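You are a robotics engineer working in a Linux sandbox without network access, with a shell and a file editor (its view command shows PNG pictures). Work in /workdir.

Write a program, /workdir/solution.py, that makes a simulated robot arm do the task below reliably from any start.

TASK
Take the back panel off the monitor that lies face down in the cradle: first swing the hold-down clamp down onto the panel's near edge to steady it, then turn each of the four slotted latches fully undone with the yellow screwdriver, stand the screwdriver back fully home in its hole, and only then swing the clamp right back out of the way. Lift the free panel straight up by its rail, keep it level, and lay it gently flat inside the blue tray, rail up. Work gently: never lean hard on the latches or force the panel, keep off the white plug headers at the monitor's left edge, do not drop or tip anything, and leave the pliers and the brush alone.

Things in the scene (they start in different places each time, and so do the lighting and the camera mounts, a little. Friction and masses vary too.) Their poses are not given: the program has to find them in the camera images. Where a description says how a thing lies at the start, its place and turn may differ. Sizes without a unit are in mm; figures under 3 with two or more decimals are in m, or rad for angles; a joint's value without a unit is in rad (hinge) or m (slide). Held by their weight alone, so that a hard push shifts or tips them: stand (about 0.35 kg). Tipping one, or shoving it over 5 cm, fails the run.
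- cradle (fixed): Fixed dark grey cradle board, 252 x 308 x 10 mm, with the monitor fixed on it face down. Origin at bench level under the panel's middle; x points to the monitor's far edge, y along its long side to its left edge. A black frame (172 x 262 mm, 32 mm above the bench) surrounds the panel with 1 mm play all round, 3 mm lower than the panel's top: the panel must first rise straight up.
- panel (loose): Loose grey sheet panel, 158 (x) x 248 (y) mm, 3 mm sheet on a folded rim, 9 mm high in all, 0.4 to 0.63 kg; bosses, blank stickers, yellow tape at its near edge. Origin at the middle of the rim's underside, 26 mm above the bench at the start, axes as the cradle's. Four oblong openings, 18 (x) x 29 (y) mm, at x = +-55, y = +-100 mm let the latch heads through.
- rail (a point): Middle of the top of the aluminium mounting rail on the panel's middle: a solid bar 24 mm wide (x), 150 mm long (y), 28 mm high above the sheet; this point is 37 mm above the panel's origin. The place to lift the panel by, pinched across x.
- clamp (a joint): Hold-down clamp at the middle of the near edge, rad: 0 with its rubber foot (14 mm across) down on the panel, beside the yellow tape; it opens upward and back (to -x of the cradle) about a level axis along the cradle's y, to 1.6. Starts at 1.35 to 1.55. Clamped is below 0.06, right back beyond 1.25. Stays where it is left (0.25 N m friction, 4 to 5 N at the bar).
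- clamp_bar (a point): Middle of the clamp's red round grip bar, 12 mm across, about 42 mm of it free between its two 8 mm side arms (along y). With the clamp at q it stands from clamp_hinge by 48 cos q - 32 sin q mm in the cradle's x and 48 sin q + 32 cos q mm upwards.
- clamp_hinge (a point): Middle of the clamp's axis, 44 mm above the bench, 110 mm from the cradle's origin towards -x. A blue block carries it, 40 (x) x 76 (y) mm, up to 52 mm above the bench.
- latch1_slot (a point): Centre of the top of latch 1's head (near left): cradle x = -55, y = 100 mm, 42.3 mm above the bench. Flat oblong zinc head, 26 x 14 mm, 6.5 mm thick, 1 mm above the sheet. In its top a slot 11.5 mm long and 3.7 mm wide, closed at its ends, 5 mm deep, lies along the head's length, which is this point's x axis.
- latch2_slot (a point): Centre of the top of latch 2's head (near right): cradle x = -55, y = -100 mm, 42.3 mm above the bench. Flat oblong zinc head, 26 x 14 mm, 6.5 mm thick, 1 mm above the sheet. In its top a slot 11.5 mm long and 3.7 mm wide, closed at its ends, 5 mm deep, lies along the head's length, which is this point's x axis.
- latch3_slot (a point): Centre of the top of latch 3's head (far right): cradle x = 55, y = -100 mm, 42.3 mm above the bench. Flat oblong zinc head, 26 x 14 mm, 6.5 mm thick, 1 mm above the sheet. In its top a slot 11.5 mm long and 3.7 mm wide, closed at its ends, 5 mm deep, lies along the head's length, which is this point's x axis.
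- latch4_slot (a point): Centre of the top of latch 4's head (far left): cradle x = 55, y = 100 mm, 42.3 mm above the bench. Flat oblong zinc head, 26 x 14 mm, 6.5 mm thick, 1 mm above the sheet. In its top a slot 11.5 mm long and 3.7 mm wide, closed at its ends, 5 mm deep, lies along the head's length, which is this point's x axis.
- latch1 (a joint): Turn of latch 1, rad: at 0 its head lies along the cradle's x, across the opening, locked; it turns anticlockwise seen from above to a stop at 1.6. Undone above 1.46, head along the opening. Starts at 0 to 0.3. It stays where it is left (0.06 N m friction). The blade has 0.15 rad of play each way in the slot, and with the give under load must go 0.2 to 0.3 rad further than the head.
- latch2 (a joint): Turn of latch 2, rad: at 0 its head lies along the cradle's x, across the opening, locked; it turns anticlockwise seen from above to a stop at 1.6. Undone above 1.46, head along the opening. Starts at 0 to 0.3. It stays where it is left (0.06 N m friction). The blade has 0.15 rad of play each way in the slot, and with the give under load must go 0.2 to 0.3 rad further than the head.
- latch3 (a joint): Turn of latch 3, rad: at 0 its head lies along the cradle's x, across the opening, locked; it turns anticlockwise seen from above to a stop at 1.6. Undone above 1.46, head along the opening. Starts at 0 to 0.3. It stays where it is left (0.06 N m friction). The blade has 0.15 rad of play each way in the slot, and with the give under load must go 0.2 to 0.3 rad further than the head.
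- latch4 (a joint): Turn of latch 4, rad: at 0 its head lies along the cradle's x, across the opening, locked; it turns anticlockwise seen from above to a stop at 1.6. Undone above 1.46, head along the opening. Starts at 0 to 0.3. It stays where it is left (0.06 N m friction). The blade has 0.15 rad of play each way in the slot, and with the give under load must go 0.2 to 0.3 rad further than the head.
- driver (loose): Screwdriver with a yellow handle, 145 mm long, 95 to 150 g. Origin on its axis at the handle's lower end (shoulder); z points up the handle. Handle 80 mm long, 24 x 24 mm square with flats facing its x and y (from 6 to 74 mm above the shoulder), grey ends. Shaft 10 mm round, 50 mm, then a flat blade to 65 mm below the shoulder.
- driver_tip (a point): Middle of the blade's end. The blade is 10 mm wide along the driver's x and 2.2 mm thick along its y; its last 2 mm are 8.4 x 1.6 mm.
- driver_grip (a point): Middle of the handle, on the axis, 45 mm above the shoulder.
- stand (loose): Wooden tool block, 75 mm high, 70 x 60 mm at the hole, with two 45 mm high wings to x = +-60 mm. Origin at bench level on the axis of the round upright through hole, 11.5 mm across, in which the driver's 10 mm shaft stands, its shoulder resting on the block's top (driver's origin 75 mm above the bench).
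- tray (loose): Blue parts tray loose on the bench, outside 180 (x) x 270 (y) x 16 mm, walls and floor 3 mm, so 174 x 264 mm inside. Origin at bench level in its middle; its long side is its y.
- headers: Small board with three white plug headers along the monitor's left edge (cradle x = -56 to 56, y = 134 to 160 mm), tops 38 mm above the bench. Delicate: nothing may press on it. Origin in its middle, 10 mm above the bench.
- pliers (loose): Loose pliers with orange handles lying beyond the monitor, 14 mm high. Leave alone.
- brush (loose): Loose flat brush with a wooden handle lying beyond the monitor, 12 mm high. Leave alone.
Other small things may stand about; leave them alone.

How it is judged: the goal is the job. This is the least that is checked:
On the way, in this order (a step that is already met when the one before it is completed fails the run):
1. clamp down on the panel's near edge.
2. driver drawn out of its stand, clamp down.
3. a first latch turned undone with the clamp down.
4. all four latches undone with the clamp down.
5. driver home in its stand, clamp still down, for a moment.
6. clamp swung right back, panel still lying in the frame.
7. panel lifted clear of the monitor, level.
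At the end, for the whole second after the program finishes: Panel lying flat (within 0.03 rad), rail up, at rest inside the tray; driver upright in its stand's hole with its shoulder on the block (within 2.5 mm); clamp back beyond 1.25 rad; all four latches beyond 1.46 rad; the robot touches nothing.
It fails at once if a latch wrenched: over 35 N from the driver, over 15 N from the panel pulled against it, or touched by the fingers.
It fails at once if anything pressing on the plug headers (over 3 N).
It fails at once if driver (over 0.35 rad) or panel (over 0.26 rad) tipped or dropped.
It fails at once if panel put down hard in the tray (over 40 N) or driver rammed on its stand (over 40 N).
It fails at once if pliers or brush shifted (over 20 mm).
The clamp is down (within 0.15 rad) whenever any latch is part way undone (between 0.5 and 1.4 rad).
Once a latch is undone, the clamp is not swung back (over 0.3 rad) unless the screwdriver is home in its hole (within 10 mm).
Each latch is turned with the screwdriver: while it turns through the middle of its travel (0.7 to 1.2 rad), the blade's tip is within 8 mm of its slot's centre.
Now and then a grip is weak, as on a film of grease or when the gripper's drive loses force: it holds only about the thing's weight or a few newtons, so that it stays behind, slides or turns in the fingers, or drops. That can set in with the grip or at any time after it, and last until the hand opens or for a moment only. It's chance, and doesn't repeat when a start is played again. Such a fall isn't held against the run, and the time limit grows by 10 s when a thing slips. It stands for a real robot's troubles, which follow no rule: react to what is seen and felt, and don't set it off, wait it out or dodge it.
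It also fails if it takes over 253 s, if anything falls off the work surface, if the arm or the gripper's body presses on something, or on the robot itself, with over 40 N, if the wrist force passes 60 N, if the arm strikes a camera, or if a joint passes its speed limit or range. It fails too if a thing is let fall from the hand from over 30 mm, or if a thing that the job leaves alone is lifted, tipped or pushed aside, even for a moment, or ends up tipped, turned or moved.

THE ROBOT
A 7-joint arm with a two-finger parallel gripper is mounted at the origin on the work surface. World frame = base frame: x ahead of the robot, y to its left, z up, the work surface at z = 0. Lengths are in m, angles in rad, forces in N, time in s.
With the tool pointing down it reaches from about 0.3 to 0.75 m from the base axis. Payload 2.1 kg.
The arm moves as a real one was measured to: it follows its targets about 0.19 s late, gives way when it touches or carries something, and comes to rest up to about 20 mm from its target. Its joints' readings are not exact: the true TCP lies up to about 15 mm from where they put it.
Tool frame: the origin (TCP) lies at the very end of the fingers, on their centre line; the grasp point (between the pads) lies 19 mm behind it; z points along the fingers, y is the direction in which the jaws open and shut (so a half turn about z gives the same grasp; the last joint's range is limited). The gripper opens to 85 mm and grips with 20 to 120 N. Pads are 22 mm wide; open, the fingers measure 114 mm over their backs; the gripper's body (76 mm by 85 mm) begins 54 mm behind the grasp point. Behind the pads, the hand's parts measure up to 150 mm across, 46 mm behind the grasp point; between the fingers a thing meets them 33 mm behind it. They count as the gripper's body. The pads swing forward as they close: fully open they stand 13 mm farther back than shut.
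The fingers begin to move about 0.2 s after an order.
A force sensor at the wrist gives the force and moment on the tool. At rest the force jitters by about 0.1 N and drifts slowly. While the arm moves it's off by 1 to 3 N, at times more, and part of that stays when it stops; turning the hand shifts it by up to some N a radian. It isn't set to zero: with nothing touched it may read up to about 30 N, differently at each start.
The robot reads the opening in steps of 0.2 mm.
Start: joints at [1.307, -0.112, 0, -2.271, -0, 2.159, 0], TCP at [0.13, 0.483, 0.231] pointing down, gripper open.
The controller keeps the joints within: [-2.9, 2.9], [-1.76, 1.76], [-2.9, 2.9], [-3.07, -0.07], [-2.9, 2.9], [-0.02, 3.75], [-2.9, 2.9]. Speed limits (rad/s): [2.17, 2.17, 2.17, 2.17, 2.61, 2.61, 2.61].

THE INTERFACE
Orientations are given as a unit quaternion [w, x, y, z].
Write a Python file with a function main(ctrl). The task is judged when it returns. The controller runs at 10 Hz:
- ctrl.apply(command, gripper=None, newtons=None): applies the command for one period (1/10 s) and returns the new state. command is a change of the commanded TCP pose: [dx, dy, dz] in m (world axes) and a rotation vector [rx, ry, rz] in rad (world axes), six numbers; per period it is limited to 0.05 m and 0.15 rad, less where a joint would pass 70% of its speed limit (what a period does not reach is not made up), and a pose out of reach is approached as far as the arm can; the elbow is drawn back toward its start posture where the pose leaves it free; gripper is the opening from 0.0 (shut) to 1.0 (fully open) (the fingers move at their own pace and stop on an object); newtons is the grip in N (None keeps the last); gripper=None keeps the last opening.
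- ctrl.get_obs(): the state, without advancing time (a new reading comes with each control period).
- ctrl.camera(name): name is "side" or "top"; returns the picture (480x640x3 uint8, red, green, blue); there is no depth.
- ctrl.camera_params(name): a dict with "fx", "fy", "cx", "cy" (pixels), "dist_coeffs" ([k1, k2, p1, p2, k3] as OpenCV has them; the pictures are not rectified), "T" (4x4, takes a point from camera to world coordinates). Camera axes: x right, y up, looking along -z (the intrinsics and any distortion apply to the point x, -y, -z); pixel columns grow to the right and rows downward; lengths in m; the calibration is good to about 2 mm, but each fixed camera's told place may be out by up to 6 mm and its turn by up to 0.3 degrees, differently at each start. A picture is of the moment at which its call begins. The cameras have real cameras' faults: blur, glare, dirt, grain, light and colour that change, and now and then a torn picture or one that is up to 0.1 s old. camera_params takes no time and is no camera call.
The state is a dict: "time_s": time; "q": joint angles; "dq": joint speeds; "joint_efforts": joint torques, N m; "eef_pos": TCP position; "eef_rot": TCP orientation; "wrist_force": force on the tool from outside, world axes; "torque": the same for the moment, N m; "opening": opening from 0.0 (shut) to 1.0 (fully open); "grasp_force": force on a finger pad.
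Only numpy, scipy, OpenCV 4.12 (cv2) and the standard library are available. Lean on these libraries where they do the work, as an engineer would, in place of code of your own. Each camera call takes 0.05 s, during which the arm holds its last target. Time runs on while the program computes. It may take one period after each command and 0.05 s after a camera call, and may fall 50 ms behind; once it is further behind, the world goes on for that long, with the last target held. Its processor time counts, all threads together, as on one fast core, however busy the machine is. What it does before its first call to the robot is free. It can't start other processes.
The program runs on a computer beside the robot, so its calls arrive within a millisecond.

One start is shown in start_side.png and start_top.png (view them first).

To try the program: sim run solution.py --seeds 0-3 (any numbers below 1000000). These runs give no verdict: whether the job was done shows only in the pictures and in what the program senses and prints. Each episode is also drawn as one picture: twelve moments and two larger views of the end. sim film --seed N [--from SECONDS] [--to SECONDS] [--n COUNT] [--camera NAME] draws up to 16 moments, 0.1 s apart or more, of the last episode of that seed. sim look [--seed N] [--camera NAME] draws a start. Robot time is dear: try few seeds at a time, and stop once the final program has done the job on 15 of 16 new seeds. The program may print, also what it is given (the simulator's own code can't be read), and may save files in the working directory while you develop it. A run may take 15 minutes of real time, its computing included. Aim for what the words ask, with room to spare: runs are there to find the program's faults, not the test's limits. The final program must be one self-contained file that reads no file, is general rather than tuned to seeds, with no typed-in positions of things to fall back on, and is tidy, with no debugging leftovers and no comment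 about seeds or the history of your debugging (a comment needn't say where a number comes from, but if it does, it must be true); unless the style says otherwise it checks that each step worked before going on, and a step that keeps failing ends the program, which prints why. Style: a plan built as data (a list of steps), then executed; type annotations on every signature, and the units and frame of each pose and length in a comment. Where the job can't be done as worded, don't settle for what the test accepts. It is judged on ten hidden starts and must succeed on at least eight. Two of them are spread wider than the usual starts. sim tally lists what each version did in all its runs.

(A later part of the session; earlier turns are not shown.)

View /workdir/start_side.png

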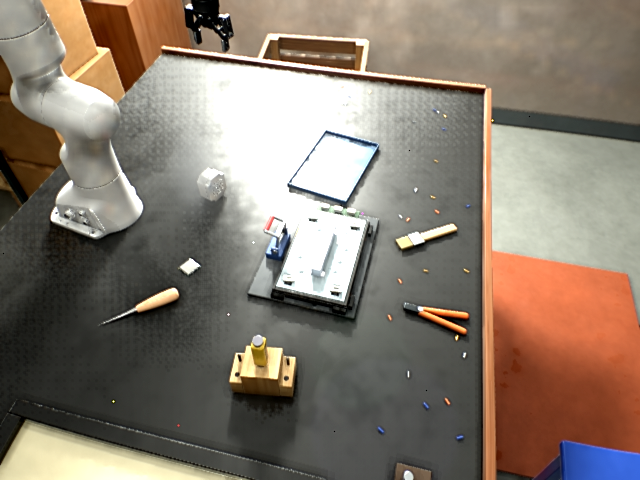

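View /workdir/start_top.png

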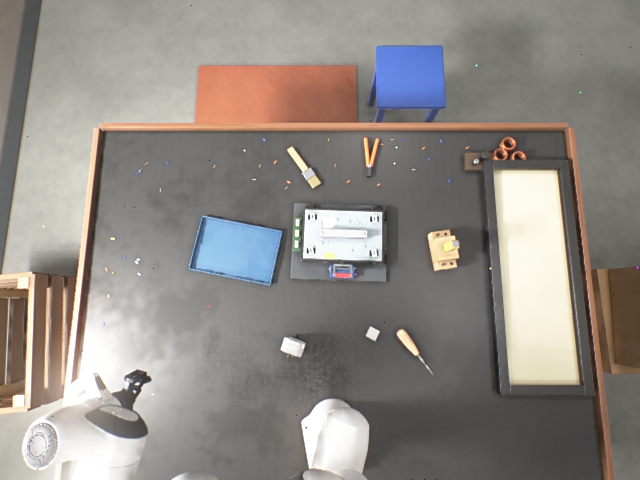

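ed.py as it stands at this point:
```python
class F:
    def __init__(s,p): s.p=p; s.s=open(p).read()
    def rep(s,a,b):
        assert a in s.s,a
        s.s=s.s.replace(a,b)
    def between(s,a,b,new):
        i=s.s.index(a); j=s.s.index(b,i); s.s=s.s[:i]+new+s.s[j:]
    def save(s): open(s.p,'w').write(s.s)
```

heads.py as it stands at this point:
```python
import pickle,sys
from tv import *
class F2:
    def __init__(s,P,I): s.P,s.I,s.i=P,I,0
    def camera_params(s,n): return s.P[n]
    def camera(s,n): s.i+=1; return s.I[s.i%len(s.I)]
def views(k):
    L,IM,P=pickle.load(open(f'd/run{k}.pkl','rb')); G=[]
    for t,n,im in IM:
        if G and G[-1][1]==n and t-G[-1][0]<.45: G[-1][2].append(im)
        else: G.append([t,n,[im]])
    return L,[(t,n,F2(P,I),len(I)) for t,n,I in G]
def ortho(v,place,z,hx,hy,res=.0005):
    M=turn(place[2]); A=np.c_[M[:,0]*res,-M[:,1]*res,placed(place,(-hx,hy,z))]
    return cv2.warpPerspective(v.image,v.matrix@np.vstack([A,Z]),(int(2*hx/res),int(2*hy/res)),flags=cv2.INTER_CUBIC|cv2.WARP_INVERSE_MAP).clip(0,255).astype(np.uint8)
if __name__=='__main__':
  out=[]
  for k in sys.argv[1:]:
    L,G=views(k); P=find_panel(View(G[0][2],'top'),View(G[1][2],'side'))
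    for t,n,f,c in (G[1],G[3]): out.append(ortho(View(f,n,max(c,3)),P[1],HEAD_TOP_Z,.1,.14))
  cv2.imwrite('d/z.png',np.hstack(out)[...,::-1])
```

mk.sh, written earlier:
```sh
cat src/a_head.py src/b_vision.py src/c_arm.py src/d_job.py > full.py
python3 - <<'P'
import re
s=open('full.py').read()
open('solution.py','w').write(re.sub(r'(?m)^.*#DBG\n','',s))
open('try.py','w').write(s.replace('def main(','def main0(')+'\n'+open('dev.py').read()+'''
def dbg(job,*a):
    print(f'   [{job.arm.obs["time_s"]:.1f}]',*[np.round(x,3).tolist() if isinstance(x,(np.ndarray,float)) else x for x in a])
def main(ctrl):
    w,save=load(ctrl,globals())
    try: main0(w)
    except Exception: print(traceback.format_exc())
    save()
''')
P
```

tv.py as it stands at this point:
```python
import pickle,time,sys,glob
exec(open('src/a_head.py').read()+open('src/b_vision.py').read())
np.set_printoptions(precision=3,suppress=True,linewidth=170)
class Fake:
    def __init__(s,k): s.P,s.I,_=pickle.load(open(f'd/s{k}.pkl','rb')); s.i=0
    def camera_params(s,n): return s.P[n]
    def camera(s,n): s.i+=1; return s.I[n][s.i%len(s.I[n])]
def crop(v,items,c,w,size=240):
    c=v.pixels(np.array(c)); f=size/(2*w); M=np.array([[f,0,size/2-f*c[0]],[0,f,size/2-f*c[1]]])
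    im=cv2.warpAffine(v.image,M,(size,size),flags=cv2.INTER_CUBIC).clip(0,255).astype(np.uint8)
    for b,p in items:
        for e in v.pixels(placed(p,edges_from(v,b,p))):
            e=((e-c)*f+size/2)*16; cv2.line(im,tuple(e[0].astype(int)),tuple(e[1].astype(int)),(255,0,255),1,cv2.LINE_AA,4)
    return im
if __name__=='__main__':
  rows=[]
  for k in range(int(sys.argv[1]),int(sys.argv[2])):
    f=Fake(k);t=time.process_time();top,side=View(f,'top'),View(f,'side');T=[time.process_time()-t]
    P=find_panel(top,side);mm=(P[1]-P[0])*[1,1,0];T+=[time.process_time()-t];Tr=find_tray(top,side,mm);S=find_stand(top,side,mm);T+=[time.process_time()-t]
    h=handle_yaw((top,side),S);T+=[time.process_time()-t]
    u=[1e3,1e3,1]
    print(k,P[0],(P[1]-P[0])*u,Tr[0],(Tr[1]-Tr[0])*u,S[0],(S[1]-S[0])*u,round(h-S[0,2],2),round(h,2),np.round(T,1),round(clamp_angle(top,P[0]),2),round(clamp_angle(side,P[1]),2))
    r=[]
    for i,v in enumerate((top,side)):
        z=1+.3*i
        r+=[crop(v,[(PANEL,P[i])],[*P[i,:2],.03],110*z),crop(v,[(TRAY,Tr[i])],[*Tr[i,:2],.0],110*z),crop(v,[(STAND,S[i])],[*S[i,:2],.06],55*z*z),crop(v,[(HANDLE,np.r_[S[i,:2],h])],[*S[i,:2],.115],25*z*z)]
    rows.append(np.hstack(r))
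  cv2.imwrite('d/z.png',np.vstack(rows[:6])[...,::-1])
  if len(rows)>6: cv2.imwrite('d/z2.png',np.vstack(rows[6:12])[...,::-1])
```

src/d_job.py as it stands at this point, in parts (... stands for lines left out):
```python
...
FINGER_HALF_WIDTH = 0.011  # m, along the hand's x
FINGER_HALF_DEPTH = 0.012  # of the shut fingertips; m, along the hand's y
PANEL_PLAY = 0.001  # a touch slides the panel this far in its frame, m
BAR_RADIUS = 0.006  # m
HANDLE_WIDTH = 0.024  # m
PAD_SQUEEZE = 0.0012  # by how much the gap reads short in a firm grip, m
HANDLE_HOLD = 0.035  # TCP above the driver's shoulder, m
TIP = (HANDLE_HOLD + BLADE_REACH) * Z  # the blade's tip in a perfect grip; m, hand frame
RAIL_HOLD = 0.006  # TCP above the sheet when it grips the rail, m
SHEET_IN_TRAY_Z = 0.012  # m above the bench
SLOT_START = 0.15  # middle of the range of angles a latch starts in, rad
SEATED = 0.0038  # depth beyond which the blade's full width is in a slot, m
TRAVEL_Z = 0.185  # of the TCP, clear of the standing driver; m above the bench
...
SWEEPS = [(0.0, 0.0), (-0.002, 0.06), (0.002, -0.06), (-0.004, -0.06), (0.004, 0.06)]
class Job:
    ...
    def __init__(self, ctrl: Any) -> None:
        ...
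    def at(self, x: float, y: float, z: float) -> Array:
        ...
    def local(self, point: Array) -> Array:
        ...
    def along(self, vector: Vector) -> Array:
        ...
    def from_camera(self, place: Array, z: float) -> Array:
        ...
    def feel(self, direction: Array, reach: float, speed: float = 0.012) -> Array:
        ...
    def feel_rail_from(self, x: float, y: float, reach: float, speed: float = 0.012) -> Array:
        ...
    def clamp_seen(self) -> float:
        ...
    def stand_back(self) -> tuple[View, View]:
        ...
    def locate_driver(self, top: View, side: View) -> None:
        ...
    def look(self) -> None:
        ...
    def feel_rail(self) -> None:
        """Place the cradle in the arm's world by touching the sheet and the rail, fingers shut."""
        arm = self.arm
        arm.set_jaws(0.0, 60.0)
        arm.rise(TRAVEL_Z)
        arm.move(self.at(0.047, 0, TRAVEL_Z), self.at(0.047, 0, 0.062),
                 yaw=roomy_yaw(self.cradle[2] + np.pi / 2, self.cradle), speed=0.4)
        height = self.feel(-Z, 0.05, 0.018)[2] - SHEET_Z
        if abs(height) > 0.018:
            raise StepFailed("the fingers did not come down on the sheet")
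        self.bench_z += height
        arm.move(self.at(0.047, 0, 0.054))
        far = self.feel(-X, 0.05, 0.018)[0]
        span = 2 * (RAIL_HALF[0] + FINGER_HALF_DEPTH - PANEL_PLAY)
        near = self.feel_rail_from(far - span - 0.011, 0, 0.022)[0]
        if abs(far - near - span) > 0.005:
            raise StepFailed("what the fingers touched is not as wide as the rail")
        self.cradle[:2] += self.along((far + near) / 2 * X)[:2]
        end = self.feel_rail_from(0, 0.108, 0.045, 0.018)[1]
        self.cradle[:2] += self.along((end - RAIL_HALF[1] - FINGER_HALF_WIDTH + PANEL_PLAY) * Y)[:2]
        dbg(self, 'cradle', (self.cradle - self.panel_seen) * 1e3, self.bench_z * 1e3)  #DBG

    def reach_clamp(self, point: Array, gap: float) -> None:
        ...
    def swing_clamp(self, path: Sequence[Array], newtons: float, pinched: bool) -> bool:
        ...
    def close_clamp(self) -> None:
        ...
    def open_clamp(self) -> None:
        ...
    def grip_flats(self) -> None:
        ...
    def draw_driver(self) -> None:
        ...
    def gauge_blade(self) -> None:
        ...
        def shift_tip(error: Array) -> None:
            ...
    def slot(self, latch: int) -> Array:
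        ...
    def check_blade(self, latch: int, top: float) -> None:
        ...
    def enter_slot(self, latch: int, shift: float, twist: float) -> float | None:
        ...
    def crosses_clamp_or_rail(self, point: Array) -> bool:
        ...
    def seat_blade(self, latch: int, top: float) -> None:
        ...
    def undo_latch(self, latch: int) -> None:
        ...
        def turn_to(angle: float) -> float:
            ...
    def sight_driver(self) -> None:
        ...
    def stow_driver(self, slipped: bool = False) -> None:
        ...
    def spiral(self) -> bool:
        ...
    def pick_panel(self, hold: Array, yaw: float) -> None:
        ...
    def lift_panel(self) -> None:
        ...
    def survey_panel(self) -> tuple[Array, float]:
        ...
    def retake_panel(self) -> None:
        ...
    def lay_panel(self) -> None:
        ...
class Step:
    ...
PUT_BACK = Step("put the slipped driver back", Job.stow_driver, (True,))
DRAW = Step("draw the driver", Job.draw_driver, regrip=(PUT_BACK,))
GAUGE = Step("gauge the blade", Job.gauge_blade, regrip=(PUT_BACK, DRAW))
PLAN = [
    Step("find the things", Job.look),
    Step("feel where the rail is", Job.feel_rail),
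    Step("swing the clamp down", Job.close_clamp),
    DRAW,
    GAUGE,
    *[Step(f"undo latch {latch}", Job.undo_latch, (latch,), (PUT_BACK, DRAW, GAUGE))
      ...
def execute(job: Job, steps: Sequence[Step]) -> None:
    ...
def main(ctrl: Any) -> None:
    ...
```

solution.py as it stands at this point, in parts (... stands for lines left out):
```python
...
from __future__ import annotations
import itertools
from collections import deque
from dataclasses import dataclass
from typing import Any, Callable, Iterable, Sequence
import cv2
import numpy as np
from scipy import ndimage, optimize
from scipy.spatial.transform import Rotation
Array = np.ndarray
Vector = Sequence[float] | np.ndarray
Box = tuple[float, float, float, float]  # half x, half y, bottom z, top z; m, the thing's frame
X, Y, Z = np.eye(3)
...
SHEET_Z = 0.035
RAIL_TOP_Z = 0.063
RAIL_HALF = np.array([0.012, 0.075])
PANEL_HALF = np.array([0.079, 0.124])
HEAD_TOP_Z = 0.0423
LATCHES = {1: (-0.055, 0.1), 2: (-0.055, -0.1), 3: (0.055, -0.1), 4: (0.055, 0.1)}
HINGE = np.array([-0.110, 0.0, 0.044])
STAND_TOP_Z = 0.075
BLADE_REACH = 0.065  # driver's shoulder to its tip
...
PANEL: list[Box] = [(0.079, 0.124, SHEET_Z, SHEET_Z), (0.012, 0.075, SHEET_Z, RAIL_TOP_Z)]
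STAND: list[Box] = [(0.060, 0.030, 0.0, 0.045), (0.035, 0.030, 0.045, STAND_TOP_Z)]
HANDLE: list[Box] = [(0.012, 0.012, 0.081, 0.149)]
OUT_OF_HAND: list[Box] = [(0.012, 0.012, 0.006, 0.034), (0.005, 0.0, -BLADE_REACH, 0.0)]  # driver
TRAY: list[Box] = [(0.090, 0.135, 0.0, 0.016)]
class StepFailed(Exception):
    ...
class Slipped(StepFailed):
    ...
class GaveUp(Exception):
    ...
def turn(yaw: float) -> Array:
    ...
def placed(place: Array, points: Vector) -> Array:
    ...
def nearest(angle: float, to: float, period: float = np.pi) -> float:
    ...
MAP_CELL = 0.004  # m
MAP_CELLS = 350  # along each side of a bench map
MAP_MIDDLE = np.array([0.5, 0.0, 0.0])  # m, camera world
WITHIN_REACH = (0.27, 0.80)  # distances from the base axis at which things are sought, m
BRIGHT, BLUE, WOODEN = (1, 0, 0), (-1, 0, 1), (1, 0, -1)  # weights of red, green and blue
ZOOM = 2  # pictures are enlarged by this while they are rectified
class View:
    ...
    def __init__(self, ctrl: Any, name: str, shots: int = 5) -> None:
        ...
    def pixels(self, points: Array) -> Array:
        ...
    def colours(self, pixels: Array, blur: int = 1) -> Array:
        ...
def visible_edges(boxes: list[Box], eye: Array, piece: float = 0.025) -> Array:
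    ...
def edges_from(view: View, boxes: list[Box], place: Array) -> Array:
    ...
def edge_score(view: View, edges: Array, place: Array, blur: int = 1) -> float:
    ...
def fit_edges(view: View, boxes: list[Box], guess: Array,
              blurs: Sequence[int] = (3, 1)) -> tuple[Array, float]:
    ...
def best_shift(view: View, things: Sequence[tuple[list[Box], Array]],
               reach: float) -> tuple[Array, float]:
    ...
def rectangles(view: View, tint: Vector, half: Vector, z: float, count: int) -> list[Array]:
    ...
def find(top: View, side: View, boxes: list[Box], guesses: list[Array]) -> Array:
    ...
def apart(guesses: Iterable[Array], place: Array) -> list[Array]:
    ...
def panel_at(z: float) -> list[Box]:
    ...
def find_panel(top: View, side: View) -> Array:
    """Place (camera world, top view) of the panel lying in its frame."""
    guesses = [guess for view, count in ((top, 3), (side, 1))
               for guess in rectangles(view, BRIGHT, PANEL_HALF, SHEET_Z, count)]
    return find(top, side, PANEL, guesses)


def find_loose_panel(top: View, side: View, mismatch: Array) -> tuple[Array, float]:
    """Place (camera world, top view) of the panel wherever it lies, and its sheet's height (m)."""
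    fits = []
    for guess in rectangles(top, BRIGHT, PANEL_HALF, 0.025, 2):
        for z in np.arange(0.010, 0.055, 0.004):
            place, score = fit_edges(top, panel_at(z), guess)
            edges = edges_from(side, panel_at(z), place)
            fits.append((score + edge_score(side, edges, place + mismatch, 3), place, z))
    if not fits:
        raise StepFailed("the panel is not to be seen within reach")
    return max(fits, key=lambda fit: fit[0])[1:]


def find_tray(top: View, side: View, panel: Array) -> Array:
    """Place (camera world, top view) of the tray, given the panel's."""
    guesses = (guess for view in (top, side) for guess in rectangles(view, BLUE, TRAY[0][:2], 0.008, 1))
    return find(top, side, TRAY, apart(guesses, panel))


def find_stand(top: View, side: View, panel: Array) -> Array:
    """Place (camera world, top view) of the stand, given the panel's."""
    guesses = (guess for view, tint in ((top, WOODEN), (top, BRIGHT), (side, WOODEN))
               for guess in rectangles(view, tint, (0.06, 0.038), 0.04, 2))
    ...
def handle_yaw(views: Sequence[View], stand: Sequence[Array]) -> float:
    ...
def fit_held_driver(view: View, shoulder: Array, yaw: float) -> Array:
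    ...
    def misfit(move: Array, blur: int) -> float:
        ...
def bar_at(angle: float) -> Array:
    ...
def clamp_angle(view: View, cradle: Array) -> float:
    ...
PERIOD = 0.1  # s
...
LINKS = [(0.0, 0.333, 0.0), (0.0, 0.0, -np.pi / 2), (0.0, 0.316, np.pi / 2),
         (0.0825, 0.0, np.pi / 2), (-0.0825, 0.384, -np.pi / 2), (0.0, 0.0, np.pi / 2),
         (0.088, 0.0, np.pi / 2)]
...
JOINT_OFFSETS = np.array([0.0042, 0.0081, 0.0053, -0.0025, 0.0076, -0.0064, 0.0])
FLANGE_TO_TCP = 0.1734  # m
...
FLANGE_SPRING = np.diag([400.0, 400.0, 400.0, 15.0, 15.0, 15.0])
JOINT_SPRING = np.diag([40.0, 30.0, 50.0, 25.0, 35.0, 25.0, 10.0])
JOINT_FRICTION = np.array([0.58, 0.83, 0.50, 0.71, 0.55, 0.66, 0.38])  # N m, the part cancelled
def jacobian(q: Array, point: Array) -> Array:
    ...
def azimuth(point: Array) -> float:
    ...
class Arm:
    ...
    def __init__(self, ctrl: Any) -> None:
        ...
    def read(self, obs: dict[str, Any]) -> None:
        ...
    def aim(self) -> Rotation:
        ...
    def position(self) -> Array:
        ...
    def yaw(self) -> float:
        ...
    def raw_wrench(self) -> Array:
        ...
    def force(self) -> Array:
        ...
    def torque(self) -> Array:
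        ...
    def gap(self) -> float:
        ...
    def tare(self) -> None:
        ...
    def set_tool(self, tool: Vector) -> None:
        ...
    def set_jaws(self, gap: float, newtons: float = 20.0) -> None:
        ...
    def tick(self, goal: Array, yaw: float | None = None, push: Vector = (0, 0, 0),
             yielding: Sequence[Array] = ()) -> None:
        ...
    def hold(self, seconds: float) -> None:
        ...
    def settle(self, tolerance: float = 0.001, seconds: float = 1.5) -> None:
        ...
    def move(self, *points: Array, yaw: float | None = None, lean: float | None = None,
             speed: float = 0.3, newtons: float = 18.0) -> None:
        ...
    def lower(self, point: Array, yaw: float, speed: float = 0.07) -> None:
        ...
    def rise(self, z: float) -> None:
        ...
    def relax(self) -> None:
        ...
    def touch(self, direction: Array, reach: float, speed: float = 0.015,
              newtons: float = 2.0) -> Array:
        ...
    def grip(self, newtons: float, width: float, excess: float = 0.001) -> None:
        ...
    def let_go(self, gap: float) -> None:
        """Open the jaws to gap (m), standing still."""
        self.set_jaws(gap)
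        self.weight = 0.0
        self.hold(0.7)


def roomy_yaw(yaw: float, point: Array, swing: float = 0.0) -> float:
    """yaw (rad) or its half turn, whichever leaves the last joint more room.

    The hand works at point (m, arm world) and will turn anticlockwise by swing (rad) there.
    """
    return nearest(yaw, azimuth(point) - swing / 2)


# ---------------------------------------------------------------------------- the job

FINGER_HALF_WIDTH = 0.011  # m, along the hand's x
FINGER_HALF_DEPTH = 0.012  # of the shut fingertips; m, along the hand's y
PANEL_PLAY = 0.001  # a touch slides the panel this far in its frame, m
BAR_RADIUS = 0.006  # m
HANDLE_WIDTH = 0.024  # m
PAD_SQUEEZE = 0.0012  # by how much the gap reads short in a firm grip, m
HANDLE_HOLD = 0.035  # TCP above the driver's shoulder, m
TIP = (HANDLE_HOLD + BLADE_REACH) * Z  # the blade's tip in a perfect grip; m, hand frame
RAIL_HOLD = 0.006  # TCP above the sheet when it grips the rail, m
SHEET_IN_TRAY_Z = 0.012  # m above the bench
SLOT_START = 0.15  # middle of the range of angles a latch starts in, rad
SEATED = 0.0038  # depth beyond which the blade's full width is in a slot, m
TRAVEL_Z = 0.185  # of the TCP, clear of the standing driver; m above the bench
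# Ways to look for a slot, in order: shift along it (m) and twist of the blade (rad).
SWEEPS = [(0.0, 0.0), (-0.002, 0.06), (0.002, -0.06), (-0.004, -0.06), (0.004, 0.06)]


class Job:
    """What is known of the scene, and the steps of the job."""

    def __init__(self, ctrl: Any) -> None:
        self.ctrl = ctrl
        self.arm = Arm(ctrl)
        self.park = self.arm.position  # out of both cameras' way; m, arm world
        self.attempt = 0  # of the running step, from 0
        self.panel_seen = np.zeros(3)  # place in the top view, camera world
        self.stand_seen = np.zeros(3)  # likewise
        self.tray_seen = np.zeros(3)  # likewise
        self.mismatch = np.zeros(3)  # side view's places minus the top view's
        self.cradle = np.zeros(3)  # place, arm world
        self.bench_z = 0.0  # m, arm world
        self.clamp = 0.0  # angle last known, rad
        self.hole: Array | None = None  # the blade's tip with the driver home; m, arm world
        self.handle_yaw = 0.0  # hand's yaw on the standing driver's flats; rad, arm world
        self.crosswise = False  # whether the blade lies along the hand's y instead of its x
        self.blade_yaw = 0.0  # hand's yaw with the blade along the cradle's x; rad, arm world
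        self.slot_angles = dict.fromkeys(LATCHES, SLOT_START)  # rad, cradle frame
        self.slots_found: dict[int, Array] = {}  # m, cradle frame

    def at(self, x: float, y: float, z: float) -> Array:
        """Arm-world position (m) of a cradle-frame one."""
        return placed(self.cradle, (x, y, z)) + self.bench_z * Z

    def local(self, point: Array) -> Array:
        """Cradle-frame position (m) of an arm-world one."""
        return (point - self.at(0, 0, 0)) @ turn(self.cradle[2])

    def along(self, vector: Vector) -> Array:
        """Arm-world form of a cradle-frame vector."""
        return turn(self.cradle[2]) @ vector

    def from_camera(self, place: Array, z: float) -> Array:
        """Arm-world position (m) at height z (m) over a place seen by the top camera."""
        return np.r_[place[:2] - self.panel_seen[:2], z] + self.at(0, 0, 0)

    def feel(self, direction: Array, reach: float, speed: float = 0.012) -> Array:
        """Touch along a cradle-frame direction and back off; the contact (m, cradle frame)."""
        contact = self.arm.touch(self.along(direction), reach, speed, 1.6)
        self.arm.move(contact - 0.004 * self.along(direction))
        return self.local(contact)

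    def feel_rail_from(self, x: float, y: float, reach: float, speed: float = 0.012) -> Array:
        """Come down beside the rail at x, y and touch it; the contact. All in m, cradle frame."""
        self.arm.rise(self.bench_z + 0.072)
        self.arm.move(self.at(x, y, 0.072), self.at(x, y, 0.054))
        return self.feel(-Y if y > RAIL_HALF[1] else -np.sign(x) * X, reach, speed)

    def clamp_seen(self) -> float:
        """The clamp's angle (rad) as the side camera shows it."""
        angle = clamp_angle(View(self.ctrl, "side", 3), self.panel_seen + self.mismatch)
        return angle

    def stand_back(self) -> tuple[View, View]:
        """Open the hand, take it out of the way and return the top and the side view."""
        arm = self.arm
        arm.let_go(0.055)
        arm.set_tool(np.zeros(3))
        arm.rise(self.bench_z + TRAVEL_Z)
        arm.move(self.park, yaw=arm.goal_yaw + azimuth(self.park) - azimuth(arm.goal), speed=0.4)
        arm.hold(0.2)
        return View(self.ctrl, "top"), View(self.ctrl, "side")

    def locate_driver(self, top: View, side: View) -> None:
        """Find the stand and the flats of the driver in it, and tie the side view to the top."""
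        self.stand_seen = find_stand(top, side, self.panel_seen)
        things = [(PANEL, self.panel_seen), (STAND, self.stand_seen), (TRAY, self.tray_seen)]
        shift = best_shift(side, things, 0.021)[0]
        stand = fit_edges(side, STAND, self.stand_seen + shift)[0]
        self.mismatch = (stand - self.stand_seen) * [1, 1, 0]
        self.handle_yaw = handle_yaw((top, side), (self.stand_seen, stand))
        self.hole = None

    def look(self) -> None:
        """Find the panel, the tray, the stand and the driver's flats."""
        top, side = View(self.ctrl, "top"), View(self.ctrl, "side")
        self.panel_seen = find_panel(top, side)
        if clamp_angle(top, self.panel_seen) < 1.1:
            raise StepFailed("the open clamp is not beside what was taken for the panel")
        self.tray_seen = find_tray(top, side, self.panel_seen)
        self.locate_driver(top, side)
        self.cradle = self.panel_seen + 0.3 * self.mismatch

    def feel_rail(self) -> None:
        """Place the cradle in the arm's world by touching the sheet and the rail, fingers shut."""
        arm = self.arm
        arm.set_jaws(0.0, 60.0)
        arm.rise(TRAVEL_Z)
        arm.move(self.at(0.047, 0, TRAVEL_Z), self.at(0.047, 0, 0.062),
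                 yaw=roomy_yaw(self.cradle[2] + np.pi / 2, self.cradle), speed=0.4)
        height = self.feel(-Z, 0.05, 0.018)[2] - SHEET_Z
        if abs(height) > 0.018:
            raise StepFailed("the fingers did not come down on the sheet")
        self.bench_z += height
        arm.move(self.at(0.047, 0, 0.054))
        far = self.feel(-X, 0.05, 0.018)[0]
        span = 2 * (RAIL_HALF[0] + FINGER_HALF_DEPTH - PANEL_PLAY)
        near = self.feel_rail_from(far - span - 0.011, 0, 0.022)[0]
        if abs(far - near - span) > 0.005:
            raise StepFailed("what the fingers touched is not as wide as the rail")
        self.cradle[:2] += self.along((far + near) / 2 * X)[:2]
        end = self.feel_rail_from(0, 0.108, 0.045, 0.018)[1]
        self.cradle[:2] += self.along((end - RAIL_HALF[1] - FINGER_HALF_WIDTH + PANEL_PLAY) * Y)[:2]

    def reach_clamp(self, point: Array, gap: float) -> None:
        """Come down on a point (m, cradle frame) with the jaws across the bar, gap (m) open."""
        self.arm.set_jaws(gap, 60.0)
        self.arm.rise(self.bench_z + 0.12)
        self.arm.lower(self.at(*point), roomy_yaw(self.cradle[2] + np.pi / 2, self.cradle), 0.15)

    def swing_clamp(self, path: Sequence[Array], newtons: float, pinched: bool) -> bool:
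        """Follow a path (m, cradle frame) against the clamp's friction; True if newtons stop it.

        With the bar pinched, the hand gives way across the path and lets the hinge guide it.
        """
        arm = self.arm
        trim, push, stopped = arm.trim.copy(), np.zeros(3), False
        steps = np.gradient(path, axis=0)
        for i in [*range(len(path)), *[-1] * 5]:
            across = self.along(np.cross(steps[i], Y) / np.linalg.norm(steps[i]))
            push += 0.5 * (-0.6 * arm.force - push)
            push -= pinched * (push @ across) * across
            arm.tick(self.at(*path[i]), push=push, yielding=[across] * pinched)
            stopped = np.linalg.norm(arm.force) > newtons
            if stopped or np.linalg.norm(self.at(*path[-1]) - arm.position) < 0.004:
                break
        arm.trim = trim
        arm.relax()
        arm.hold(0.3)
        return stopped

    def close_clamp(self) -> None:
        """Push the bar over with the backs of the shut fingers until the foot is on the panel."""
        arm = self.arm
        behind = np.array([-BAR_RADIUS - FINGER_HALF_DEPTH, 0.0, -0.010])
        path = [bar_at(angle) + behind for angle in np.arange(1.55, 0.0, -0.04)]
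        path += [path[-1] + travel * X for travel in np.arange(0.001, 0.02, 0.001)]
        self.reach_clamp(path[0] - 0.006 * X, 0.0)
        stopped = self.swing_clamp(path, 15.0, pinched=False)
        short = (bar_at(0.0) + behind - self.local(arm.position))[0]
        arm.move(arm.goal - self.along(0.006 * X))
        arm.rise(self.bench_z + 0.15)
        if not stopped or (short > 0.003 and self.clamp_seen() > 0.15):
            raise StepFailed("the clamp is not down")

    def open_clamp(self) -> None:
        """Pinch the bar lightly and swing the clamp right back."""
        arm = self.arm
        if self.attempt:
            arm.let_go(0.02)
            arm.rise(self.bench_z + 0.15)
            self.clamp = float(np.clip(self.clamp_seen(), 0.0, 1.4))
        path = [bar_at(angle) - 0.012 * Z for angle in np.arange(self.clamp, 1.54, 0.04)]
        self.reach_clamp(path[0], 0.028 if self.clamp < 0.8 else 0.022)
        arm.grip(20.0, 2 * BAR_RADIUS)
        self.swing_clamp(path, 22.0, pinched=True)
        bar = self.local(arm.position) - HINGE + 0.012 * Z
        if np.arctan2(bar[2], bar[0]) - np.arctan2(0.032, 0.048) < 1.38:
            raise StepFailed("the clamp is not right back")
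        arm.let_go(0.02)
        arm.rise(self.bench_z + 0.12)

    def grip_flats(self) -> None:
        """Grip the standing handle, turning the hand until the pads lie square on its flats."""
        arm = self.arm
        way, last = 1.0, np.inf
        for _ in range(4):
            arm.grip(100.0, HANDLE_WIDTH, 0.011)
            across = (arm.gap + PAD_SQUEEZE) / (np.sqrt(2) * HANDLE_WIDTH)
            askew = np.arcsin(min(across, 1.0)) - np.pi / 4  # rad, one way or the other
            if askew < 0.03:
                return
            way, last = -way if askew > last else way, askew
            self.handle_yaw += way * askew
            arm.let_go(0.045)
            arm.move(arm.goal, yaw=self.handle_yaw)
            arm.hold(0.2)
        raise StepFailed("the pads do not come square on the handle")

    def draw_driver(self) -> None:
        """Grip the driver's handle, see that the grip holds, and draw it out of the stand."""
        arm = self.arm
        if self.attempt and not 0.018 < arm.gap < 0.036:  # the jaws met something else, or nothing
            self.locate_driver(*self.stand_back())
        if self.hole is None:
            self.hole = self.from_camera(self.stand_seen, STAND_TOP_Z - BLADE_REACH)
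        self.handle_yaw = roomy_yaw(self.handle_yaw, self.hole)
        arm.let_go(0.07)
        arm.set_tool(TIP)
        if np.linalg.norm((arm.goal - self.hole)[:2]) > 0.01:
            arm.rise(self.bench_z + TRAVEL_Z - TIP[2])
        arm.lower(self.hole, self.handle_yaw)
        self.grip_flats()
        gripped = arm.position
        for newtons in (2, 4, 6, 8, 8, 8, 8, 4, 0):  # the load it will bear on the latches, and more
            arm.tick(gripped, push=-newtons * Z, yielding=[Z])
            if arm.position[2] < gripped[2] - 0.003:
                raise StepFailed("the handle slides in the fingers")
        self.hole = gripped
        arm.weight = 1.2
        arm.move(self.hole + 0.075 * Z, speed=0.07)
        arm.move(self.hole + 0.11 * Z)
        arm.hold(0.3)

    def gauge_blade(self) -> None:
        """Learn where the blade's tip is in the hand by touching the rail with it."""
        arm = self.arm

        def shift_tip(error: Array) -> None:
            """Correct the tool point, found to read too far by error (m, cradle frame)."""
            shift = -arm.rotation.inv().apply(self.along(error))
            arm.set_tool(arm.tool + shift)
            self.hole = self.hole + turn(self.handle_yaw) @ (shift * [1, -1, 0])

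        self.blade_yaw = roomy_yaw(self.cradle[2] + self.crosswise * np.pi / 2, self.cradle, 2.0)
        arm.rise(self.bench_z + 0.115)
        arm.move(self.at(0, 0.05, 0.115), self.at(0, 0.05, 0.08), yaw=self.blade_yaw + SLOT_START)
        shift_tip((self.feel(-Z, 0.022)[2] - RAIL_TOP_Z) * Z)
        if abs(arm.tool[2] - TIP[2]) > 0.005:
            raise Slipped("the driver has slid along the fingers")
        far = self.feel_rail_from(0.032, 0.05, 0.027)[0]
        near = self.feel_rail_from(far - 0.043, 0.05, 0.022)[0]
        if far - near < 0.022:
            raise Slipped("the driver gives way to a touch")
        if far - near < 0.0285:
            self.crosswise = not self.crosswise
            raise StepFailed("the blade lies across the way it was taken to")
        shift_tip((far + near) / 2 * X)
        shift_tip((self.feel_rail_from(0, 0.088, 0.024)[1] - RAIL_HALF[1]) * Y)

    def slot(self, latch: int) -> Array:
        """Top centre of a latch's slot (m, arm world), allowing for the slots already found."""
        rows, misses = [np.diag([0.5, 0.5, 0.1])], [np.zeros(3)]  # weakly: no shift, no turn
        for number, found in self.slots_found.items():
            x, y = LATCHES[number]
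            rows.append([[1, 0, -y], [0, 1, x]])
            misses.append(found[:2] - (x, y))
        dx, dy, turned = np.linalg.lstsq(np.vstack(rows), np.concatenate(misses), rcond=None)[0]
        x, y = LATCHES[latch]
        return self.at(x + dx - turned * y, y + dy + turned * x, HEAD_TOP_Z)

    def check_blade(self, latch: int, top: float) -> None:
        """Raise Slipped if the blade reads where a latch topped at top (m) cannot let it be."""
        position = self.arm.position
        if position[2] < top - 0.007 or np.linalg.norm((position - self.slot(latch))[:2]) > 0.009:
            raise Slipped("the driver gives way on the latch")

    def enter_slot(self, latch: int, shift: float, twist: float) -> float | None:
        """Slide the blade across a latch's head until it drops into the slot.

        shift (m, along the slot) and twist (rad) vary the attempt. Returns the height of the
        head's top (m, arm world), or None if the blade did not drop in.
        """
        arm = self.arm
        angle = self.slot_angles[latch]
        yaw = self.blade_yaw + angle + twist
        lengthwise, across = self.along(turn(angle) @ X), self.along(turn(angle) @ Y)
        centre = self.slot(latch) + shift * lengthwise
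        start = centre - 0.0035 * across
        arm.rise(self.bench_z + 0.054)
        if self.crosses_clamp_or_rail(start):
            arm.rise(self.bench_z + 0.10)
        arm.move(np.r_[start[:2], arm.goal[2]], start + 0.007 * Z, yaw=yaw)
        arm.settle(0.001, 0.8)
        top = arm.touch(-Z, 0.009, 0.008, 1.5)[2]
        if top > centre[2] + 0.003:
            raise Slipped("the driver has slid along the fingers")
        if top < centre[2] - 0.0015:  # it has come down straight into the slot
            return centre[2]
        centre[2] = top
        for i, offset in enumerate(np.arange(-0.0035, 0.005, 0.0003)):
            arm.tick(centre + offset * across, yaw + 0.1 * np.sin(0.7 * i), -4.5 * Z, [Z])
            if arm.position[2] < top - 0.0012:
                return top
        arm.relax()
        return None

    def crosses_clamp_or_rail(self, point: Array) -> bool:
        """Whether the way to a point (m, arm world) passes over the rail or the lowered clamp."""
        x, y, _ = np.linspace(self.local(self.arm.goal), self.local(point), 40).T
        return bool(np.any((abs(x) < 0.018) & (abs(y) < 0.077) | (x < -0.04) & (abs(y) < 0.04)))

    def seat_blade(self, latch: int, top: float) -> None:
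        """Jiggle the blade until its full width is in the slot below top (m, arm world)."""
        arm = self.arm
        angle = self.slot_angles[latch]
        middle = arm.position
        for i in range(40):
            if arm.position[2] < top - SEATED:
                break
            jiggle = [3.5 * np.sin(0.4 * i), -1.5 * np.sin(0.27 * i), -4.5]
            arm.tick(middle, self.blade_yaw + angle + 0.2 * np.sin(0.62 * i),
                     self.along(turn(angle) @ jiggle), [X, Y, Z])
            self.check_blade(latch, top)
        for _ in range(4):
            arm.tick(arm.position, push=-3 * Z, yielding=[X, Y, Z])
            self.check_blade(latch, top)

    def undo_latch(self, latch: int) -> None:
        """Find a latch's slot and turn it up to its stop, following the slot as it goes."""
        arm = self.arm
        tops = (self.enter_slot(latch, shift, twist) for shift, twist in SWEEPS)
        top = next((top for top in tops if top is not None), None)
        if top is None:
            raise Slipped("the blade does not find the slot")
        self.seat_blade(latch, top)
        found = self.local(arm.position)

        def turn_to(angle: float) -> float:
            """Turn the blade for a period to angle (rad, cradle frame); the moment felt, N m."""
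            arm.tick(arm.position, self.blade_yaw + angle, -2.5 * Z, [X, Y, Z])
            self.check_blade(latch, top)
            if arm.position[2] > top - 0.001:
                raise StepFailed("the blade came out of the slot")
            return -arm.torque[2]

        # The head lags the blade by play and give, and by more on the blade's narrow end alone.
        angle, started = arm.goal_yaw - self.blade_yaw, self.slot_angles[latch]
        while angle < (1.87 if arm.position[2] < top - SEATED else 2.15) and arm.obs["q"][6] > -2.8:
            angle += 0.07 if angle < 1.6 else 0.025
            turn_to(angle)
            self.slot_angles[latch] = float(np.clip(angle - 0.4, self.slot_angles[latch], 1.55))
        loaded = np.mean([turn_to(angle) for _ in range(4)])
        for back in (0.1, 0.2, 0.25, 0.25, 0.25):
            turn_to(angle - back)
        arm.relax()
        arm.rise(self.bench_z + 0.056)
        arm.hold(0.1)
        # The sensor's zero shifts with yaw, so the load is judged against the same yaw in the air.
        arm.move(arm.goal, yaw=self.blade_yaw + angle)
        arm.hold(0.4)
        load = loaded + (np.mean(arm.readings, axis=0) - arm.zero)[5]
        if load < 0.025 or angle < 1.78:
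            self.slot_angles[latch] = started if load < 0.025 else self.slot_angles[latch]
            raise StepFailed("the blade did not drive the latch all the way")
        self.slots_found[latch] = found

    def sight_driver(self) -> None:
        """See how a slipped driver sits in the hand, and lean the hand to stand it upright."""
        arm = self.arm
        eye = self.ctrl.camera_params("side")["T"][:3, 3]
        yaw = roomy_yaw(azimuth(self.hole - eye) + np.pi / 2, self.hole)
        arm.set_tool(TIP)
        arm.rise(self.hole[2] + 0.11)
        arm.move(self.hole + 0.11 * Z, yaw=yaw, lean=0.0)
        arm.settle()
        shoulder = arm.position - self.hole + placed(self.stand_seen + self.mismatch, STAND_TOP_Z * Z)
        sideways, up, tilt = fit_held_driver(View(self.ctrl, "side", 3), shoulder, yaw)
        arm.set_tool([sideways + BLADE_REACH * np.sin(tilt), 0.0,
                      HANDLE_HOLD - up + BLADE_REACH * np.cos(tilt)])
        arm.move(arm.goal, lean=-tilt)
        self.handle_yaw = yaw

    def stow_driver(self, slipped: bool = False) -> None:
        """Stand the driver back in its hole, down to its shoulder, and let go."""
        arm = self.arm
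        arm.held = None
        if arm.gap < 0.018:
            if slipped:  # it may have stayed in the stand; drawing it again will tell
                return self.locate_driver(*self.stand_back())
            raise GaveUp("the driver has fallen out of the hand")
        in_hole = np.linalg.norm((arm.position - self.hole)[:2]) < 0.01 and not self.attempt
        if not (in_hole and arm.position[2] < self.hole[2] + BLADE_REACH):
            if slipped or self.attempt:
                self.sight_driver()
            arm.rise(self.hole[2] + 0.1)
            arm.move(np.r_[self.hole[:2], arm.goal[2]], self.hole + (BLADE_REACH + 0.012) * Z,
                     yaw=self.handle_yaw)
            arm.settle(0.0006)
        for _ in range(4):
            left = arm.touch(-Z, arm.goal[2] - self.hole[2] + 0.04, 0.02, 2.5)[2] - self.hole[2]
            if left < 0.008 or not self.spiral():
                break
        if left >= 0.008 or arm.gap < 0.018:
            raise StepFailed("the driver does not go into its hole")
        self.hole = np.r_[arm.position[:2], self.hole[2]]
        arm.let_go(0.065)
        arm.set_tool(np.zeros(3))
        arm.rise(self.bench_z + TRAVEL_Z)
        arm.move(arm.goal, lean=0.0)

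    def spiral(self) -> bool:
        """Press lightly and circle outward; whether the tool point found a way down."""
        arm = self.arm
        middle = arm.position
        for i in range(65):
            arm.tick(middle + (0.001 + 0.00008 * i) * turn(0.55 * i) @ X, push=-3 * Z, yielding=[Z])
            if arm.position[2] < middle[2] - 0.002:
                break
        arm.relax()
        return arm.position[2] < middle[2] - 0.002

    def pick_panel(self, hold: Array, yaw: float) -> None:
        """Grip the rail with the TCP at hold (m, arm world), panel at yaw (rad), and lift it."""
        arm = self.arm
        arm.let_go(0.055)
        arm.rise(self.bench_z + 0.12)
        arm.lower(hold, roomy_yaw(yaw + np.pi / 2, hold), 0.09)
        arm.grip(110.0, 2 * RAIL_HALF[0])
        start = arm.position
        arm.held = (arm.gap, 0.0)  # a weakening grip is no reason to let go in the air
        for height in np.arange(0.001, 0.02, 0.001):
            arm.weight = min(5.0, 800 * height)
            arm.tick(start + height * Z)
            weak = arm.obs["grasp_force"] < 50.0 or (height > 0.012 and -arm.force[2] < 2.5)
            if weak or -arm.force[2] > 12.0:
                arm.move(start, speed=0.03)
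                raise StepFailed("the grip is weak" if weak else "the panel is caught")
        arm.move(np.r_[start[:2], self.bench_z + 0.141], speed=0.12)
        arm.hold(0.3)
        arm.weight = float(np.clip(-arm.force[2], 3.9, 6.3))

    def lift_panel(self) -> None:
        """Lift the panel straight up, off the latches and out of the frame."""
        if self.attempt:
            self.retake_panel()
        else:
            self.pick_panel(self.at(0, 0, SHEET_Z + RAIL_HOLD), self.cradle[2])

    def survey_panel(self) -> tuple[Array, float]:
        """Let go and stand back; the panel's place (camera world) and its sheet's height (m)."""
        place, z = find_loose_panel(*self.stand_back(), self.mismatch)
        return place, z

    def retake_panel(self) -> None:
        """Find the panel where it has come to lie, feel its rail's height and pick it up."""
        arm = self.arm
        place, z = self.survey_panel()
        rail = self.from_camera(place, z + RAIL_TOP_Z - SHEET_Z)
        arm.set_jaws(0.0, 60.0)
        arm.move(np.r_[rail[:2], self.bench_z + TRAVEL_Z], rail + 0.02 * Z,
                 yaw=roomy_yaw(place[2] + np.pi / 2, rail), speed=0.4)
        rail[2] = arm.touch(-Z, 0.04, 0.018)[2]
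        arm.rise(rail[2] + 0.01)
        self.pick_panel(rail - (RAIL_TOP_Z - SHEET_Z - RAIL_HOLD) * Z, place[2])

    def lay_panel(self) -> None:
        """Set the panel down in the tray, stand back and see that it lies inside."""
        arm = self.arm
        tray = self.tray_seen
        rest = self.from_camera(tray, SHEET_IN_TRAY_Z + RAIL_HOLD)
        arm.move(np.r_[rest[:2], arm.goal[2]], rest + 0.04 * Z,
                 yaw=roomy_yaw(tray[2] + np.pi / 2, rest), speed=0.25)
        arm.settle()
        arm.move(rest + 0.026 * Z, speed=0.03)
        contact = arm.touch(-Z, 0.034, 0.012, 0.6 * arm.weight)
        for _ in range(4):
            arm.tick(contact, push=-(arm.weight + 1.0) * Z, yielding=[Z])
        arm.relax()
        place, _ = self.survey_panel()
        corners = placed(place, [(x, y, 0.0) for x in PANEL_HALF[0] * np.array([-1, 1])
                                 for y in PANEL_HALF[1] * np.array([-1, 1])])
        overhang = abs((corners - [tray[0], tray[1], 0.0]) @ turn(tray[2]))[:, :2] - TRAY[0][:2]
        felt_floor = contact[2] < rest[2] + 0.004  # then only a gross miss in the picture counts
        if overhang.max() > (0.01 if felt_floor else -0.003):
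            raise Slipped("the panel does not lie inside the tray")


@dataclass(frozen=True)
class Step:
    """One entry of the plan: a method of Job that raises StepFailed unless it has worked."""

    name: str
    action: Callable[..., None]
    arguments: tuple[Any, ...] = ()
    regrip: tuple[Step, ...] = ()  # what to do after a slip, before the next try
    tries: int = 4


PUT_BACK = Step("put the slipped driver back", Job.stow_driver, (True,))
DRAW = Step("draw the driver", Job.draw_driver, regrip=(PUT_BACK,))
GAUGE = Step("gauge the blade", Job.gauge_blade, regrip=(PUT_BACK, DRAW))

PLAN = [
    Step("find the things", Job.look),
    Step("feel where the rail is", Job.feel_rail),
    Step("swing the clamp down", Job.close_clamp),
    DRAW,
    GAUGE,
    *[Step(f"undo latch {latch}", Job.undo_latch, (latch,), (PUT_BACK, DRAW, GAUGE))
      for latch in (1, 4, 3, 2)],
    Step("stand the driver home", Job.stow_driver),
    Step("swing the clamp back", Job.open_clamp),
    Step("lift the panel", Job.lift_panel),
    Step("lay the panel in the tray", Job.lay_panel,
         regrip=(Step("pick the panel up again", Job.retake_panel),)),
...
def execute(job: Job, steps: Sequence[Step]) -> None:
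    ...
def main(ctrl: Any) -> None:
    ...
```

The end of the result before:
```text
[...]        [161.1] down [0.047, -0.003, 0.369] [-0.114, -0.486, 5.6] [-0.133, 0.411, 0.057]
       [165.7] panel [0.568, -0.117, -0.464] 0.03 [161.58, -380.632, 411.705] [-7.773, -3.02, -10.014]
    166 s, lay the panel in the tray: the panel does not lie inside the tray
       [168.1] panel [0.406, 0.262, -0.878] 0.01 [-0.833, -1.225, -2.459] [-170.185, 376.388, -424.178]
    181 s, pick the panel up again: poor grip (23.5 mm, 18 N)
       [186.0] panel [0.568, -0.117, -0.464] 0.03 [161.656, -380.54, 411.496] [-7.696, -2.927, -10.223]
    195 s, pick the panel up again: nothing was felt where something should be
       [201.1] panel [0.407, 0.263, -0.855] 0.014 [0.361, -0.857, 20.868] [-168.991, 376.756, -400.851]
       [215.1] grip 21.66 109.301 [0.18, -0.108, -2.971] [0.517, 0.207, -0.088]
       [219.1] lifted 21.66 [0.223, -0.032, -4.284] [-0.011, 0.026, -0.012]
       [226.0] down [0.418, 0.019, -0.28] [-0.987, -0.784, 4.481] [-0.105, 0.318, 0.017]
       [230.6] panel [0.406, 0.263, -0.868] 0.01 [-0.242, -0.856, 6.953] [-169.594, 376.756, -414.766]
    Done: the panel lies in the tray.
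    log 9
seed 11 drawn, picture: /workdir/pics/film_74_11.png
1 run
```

```bash
cd /workdir; python3 - <<'E'
from ed import F
f=F('src/b_vision.py')
f.between('def find_loose_panel','def find_tray','''def find_loose_panel(top: View, side: View, mismatch: Array) -> tuple[Array, float]:
    """Place (camera world, top view) of the panel wherever it lies, and its sheet's height (m)."""
    sheet = np.stack([*np.meshgrid(*[np.linspace(-h, h, 9) for h in 0.8 * PANEL_HALF]),
                      np.full((9, 9), 0.025)], axis=-1)
    guesses = rectangles(top, BRIGHT, PANEL_HALF, 0.025, 3)
    if not guesses:
        raise StepFailed("the panel is not to be seen within reach")
    # The bared monitor has the same outline, but is darker inside.
    guess = max(guesses, key=lambda g: np.percentile(top.colours(top.pixels(placed(g, sheet))), 25))
    fits = []
    for z in np.arange(0.010, 0.055, 0.004):
        place, score = fit_edges(top, panel_at(z), guess)
        edges = edges_from(side, panel_at(z), place)
        fits.append((score + edge_score(side, edges, place + mismatch, 3), place, z))
    return max(fits, key=lambda fit: fit[0])[1:]


''')
f.save()
f=F('src/c_arm.py')
f.s=f.s[:f.s.index('\n\ndef roomy_yaw')]+'''
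    def handy_yaw(self, yaw: float, point: Array, swing: float = 0.0) -> float:
        """yaw (rad) or its half turn: the nearer one if the last joint has room, else the other.

        The hand works at point (m, arm world) and will turn anticlockwise by swing (rad) there.
        """
        middle = azimuth(point) - swing / 2
        near = nearest(yaw, self.goal_yaw)
        return near if abs(near - middle) < 2.4 - swing / 2 else nearest(yaw, middle)


'''
f.save()
f=F('src/d_job.py')
f.s=f.s.replace("roomy_yaw(","arm.handy_yaw(")
f.rep('''        self.arm.set_jaws(gap, 60.0)
        self.arm.rise(self.bench_z + 0.12)
        self.arm.lower(''','''        arm = self.arm
        arm.set_jaws(gap, 60.0)
        arm.rise(self.bench_z + 0.12)
        arm.lower(''')
f.between("        for _ in range(4):\n            arm.grip(100.0","    def draw_driver",'''        for tries_left in (3, 2, 1, 0):
            arm.grip(100.0, HANDLE_WIDTH, 0.011)
            across = (arm.gap + PAD_SQUEEZE) / (np.sqrt(2) * HANDLE_WIDTH)
            askew = np.arcsin(min(across, 1.0)) - np.pi / 4  # rad, one way or the other
            dbg(self, 'askew', askew)  #DBG
            if askew < 0.035:
                return
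            if not tries_left:
                raise StepFailed("the pads do not come square on the handle")
            way, last = -way if askew > last else way, askew
            self.handle_yaw += way * (askew + 0.03)  # corners sink in, so the gap understates it
            arm.let_go(0.045)
            arm.move(arm.goal, yaw=self.handle_yaw)
            arm.hold(0.2)

''')
f.rep("        arm.let_go(0.07)\n","        arm.let_go(0.07)\n")
f.between("    def pick_panel","        arm.grip(110.0",'''    def refind_rail(self) -> None:
        """See where the panel has come to lie, and feel how high its rail is."""
        arm = self.arm
        place, z = find_loose_panel(*self.stand_back(), self.mismatch)
        dbg(self, 'panel', place, z)  #DBG
        rail = self.from_camera(place, z + RAIL_TOP_Z - SHEET_Z)
        arm.set_jaws(0.0, 60.0)
        arm.move(np.r_[rail[:2], self.bench_z + TRAVEL_Z], rail + 0.025 * Z,
                 yaw=arm.handy_yaw(place[2] + np.pi / 2, rail), speed=0.4)
        rail[2] = arm.touch(-Z, 0.04, 0.018)[2]
        arm.rise(rail[2] + 0.01)
        self.rail = (rail, place[2])

    def lift_panel(self) -> None:
        """Grip the rail and lift the panel straight up, off the latches and out of the frame."""
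        arm = self.arm
        if self.rail is None:
            self.refind_rail()
        hold = self.rail[0] - (RAIL_TOP_Z - SHEET_Z - RAIL_HOLD) * Z
        arm.let_go(0.055)
        if np.linalg.norm((arm.goal - hold)[:2]) > 0.01:
            arm.rise(self.bench_z + 0.12)
        arm.lower(hold, arm.handy_yaw(self.rail[1] + np.pi / 2, hold), 0.09)
''')
f.rep('''        arm.move(np.r_[start[:2], self.bench_z + 0.141]''','''        self.rail = None
        arm.move(np.r_[start[:2], self.bench_z + 0.141]''')
i=f.s.index('    def lift_panel(self) -> None:\n        """Lift the panel straight'); j=f.s.index('    def lay_panel'); f.s=f.s[:i]+f.s[j:]
f.rep('''        place, _ = self.survey_panel()
''','''        top, lying = self.stand_back()[0], panel_at(SHEET_IN_TRAY_Z)
        place = fit_edges(top, lying, tray + best_shift(top, [(lying, tray)], 0.018)[0])[0]
        dbg(self, 'panel', (place - tray) * 1e3)  #DBG
''')
f.rep("Job.retake_panel","Job.lift_panel")
f.rep('''        dbg(self, 'cradle',''','''        self.rail = (self.at(0, 0, RAIL_TOP_Z), self.cradle[2])
        dbg(self, 'cradle',''')
f.rep("        self.clamp = 0.0  #","        self.rail: tuple[Array, float] | None = None  # top middle (m) and yaw (rad), arm world\n        self.clamp = 0.0  #")
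f.save()
E
sh mk.sh; cat > t12.py <<'E'
from heads import views,Fake
exec(open('solution.py').read())
np.set_printoptions(precision=3,suppress=True)
import time
for k in (3,4,6,7,8,9):
    L,G=views(k); j=Job.__new__(Job)
    top,side=View(G[0][2],'top'),View(G[1][2],'side'); j.panel_seen=find_panel(top,side); j.tray_seen=find_tray(top,side,j.panel_seen); j.locate_driver(top,side)
    print(k,'frame',j.panel_seen,*find_loose_panel(top,side,j.mismatch))
    for a,b in zip(G[2:],G[3:]):
        if a[1]=='top' and a[3]>=5 and b[1]=='side': t=time.process_time(); print('   tray',j.tray_seen,*find_loose_panel(View(a[2],'top'),View(b[2],'side'),j.mismatch),time.process_time()-t)
bad=0
for k in range(60):
    f=Fake(k); top,side=View(f,'top'),View(f,'side'); P=find_panel(top,side); g=find_loose_panel(top,side,np.zeros(3))[0]
    if np.linalg.norm(g-P)>.01: print(k,P,g)
E
python3 t12.py
```

```text
3 frame [ 0.551 -0.065  0.45 ] [ 0.552 -0.065  0.447] 0.034
   tray [0.441 0.354 1.193] [0.437 0.35  1.192] 0.01 1.68562106
4 frame [ 0.59  -0.158  0.156] [ 0.59  -0.158  0.156] 0.034
   tray [ 0.615  0.207 -0.942] [ 0.61   0.204 -0.949] 0.01 1.5496974819999991
6 frame [0.619 0.047 0.066] [0.62  0.047 0.068] 0.034
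   tray [ 0.572  0.412 -0.828] [ 0.573  0.412 -0.821] 0.01 1.00436075
7 frame [ 0.631 -0.055  0.163] [ 0.632 -0.056  0.163] 0.034
   tray [0.484 0.302 0.449] [0.485 0.305 0.451] 0.01 1.577929146999999
8 frame [ 0.576 -0.035 -0.253] [ 0.576 -0.035 -0.252] 0.034
   tray [ 0.406  0.398 -0.12 ] [ 0.576 -0.036 -0.256] 0.034 1.1867891709999938
   tray [ 0.406  0.398 -0.12 ] [ 0.405  0.399 -0.121] 0.01 0.7371077909999997
9 frame [ 0.576 -0.114 -0.454] [ 0.576 -0.114 -0.453] 0.034
   tray [ 0.407  0.264 -0.875] [ 0.406  0.262 -0.878] 0.01 0.7009842009999971
   tray [ 0.407  0.264 -0.875] [ 0.161  0.914 -1.49 ] 0.026000000000000002 0.8086137860000022
   tray [ 0.407  0.264 -0.875] [ 0.407  0.263 -0.855] 0.014 0.7134097989999972
   tray [ 0.407  0.264 -0.875] [ 0.406  0.263 -0.868] 0.01 0.7941262799999933
```

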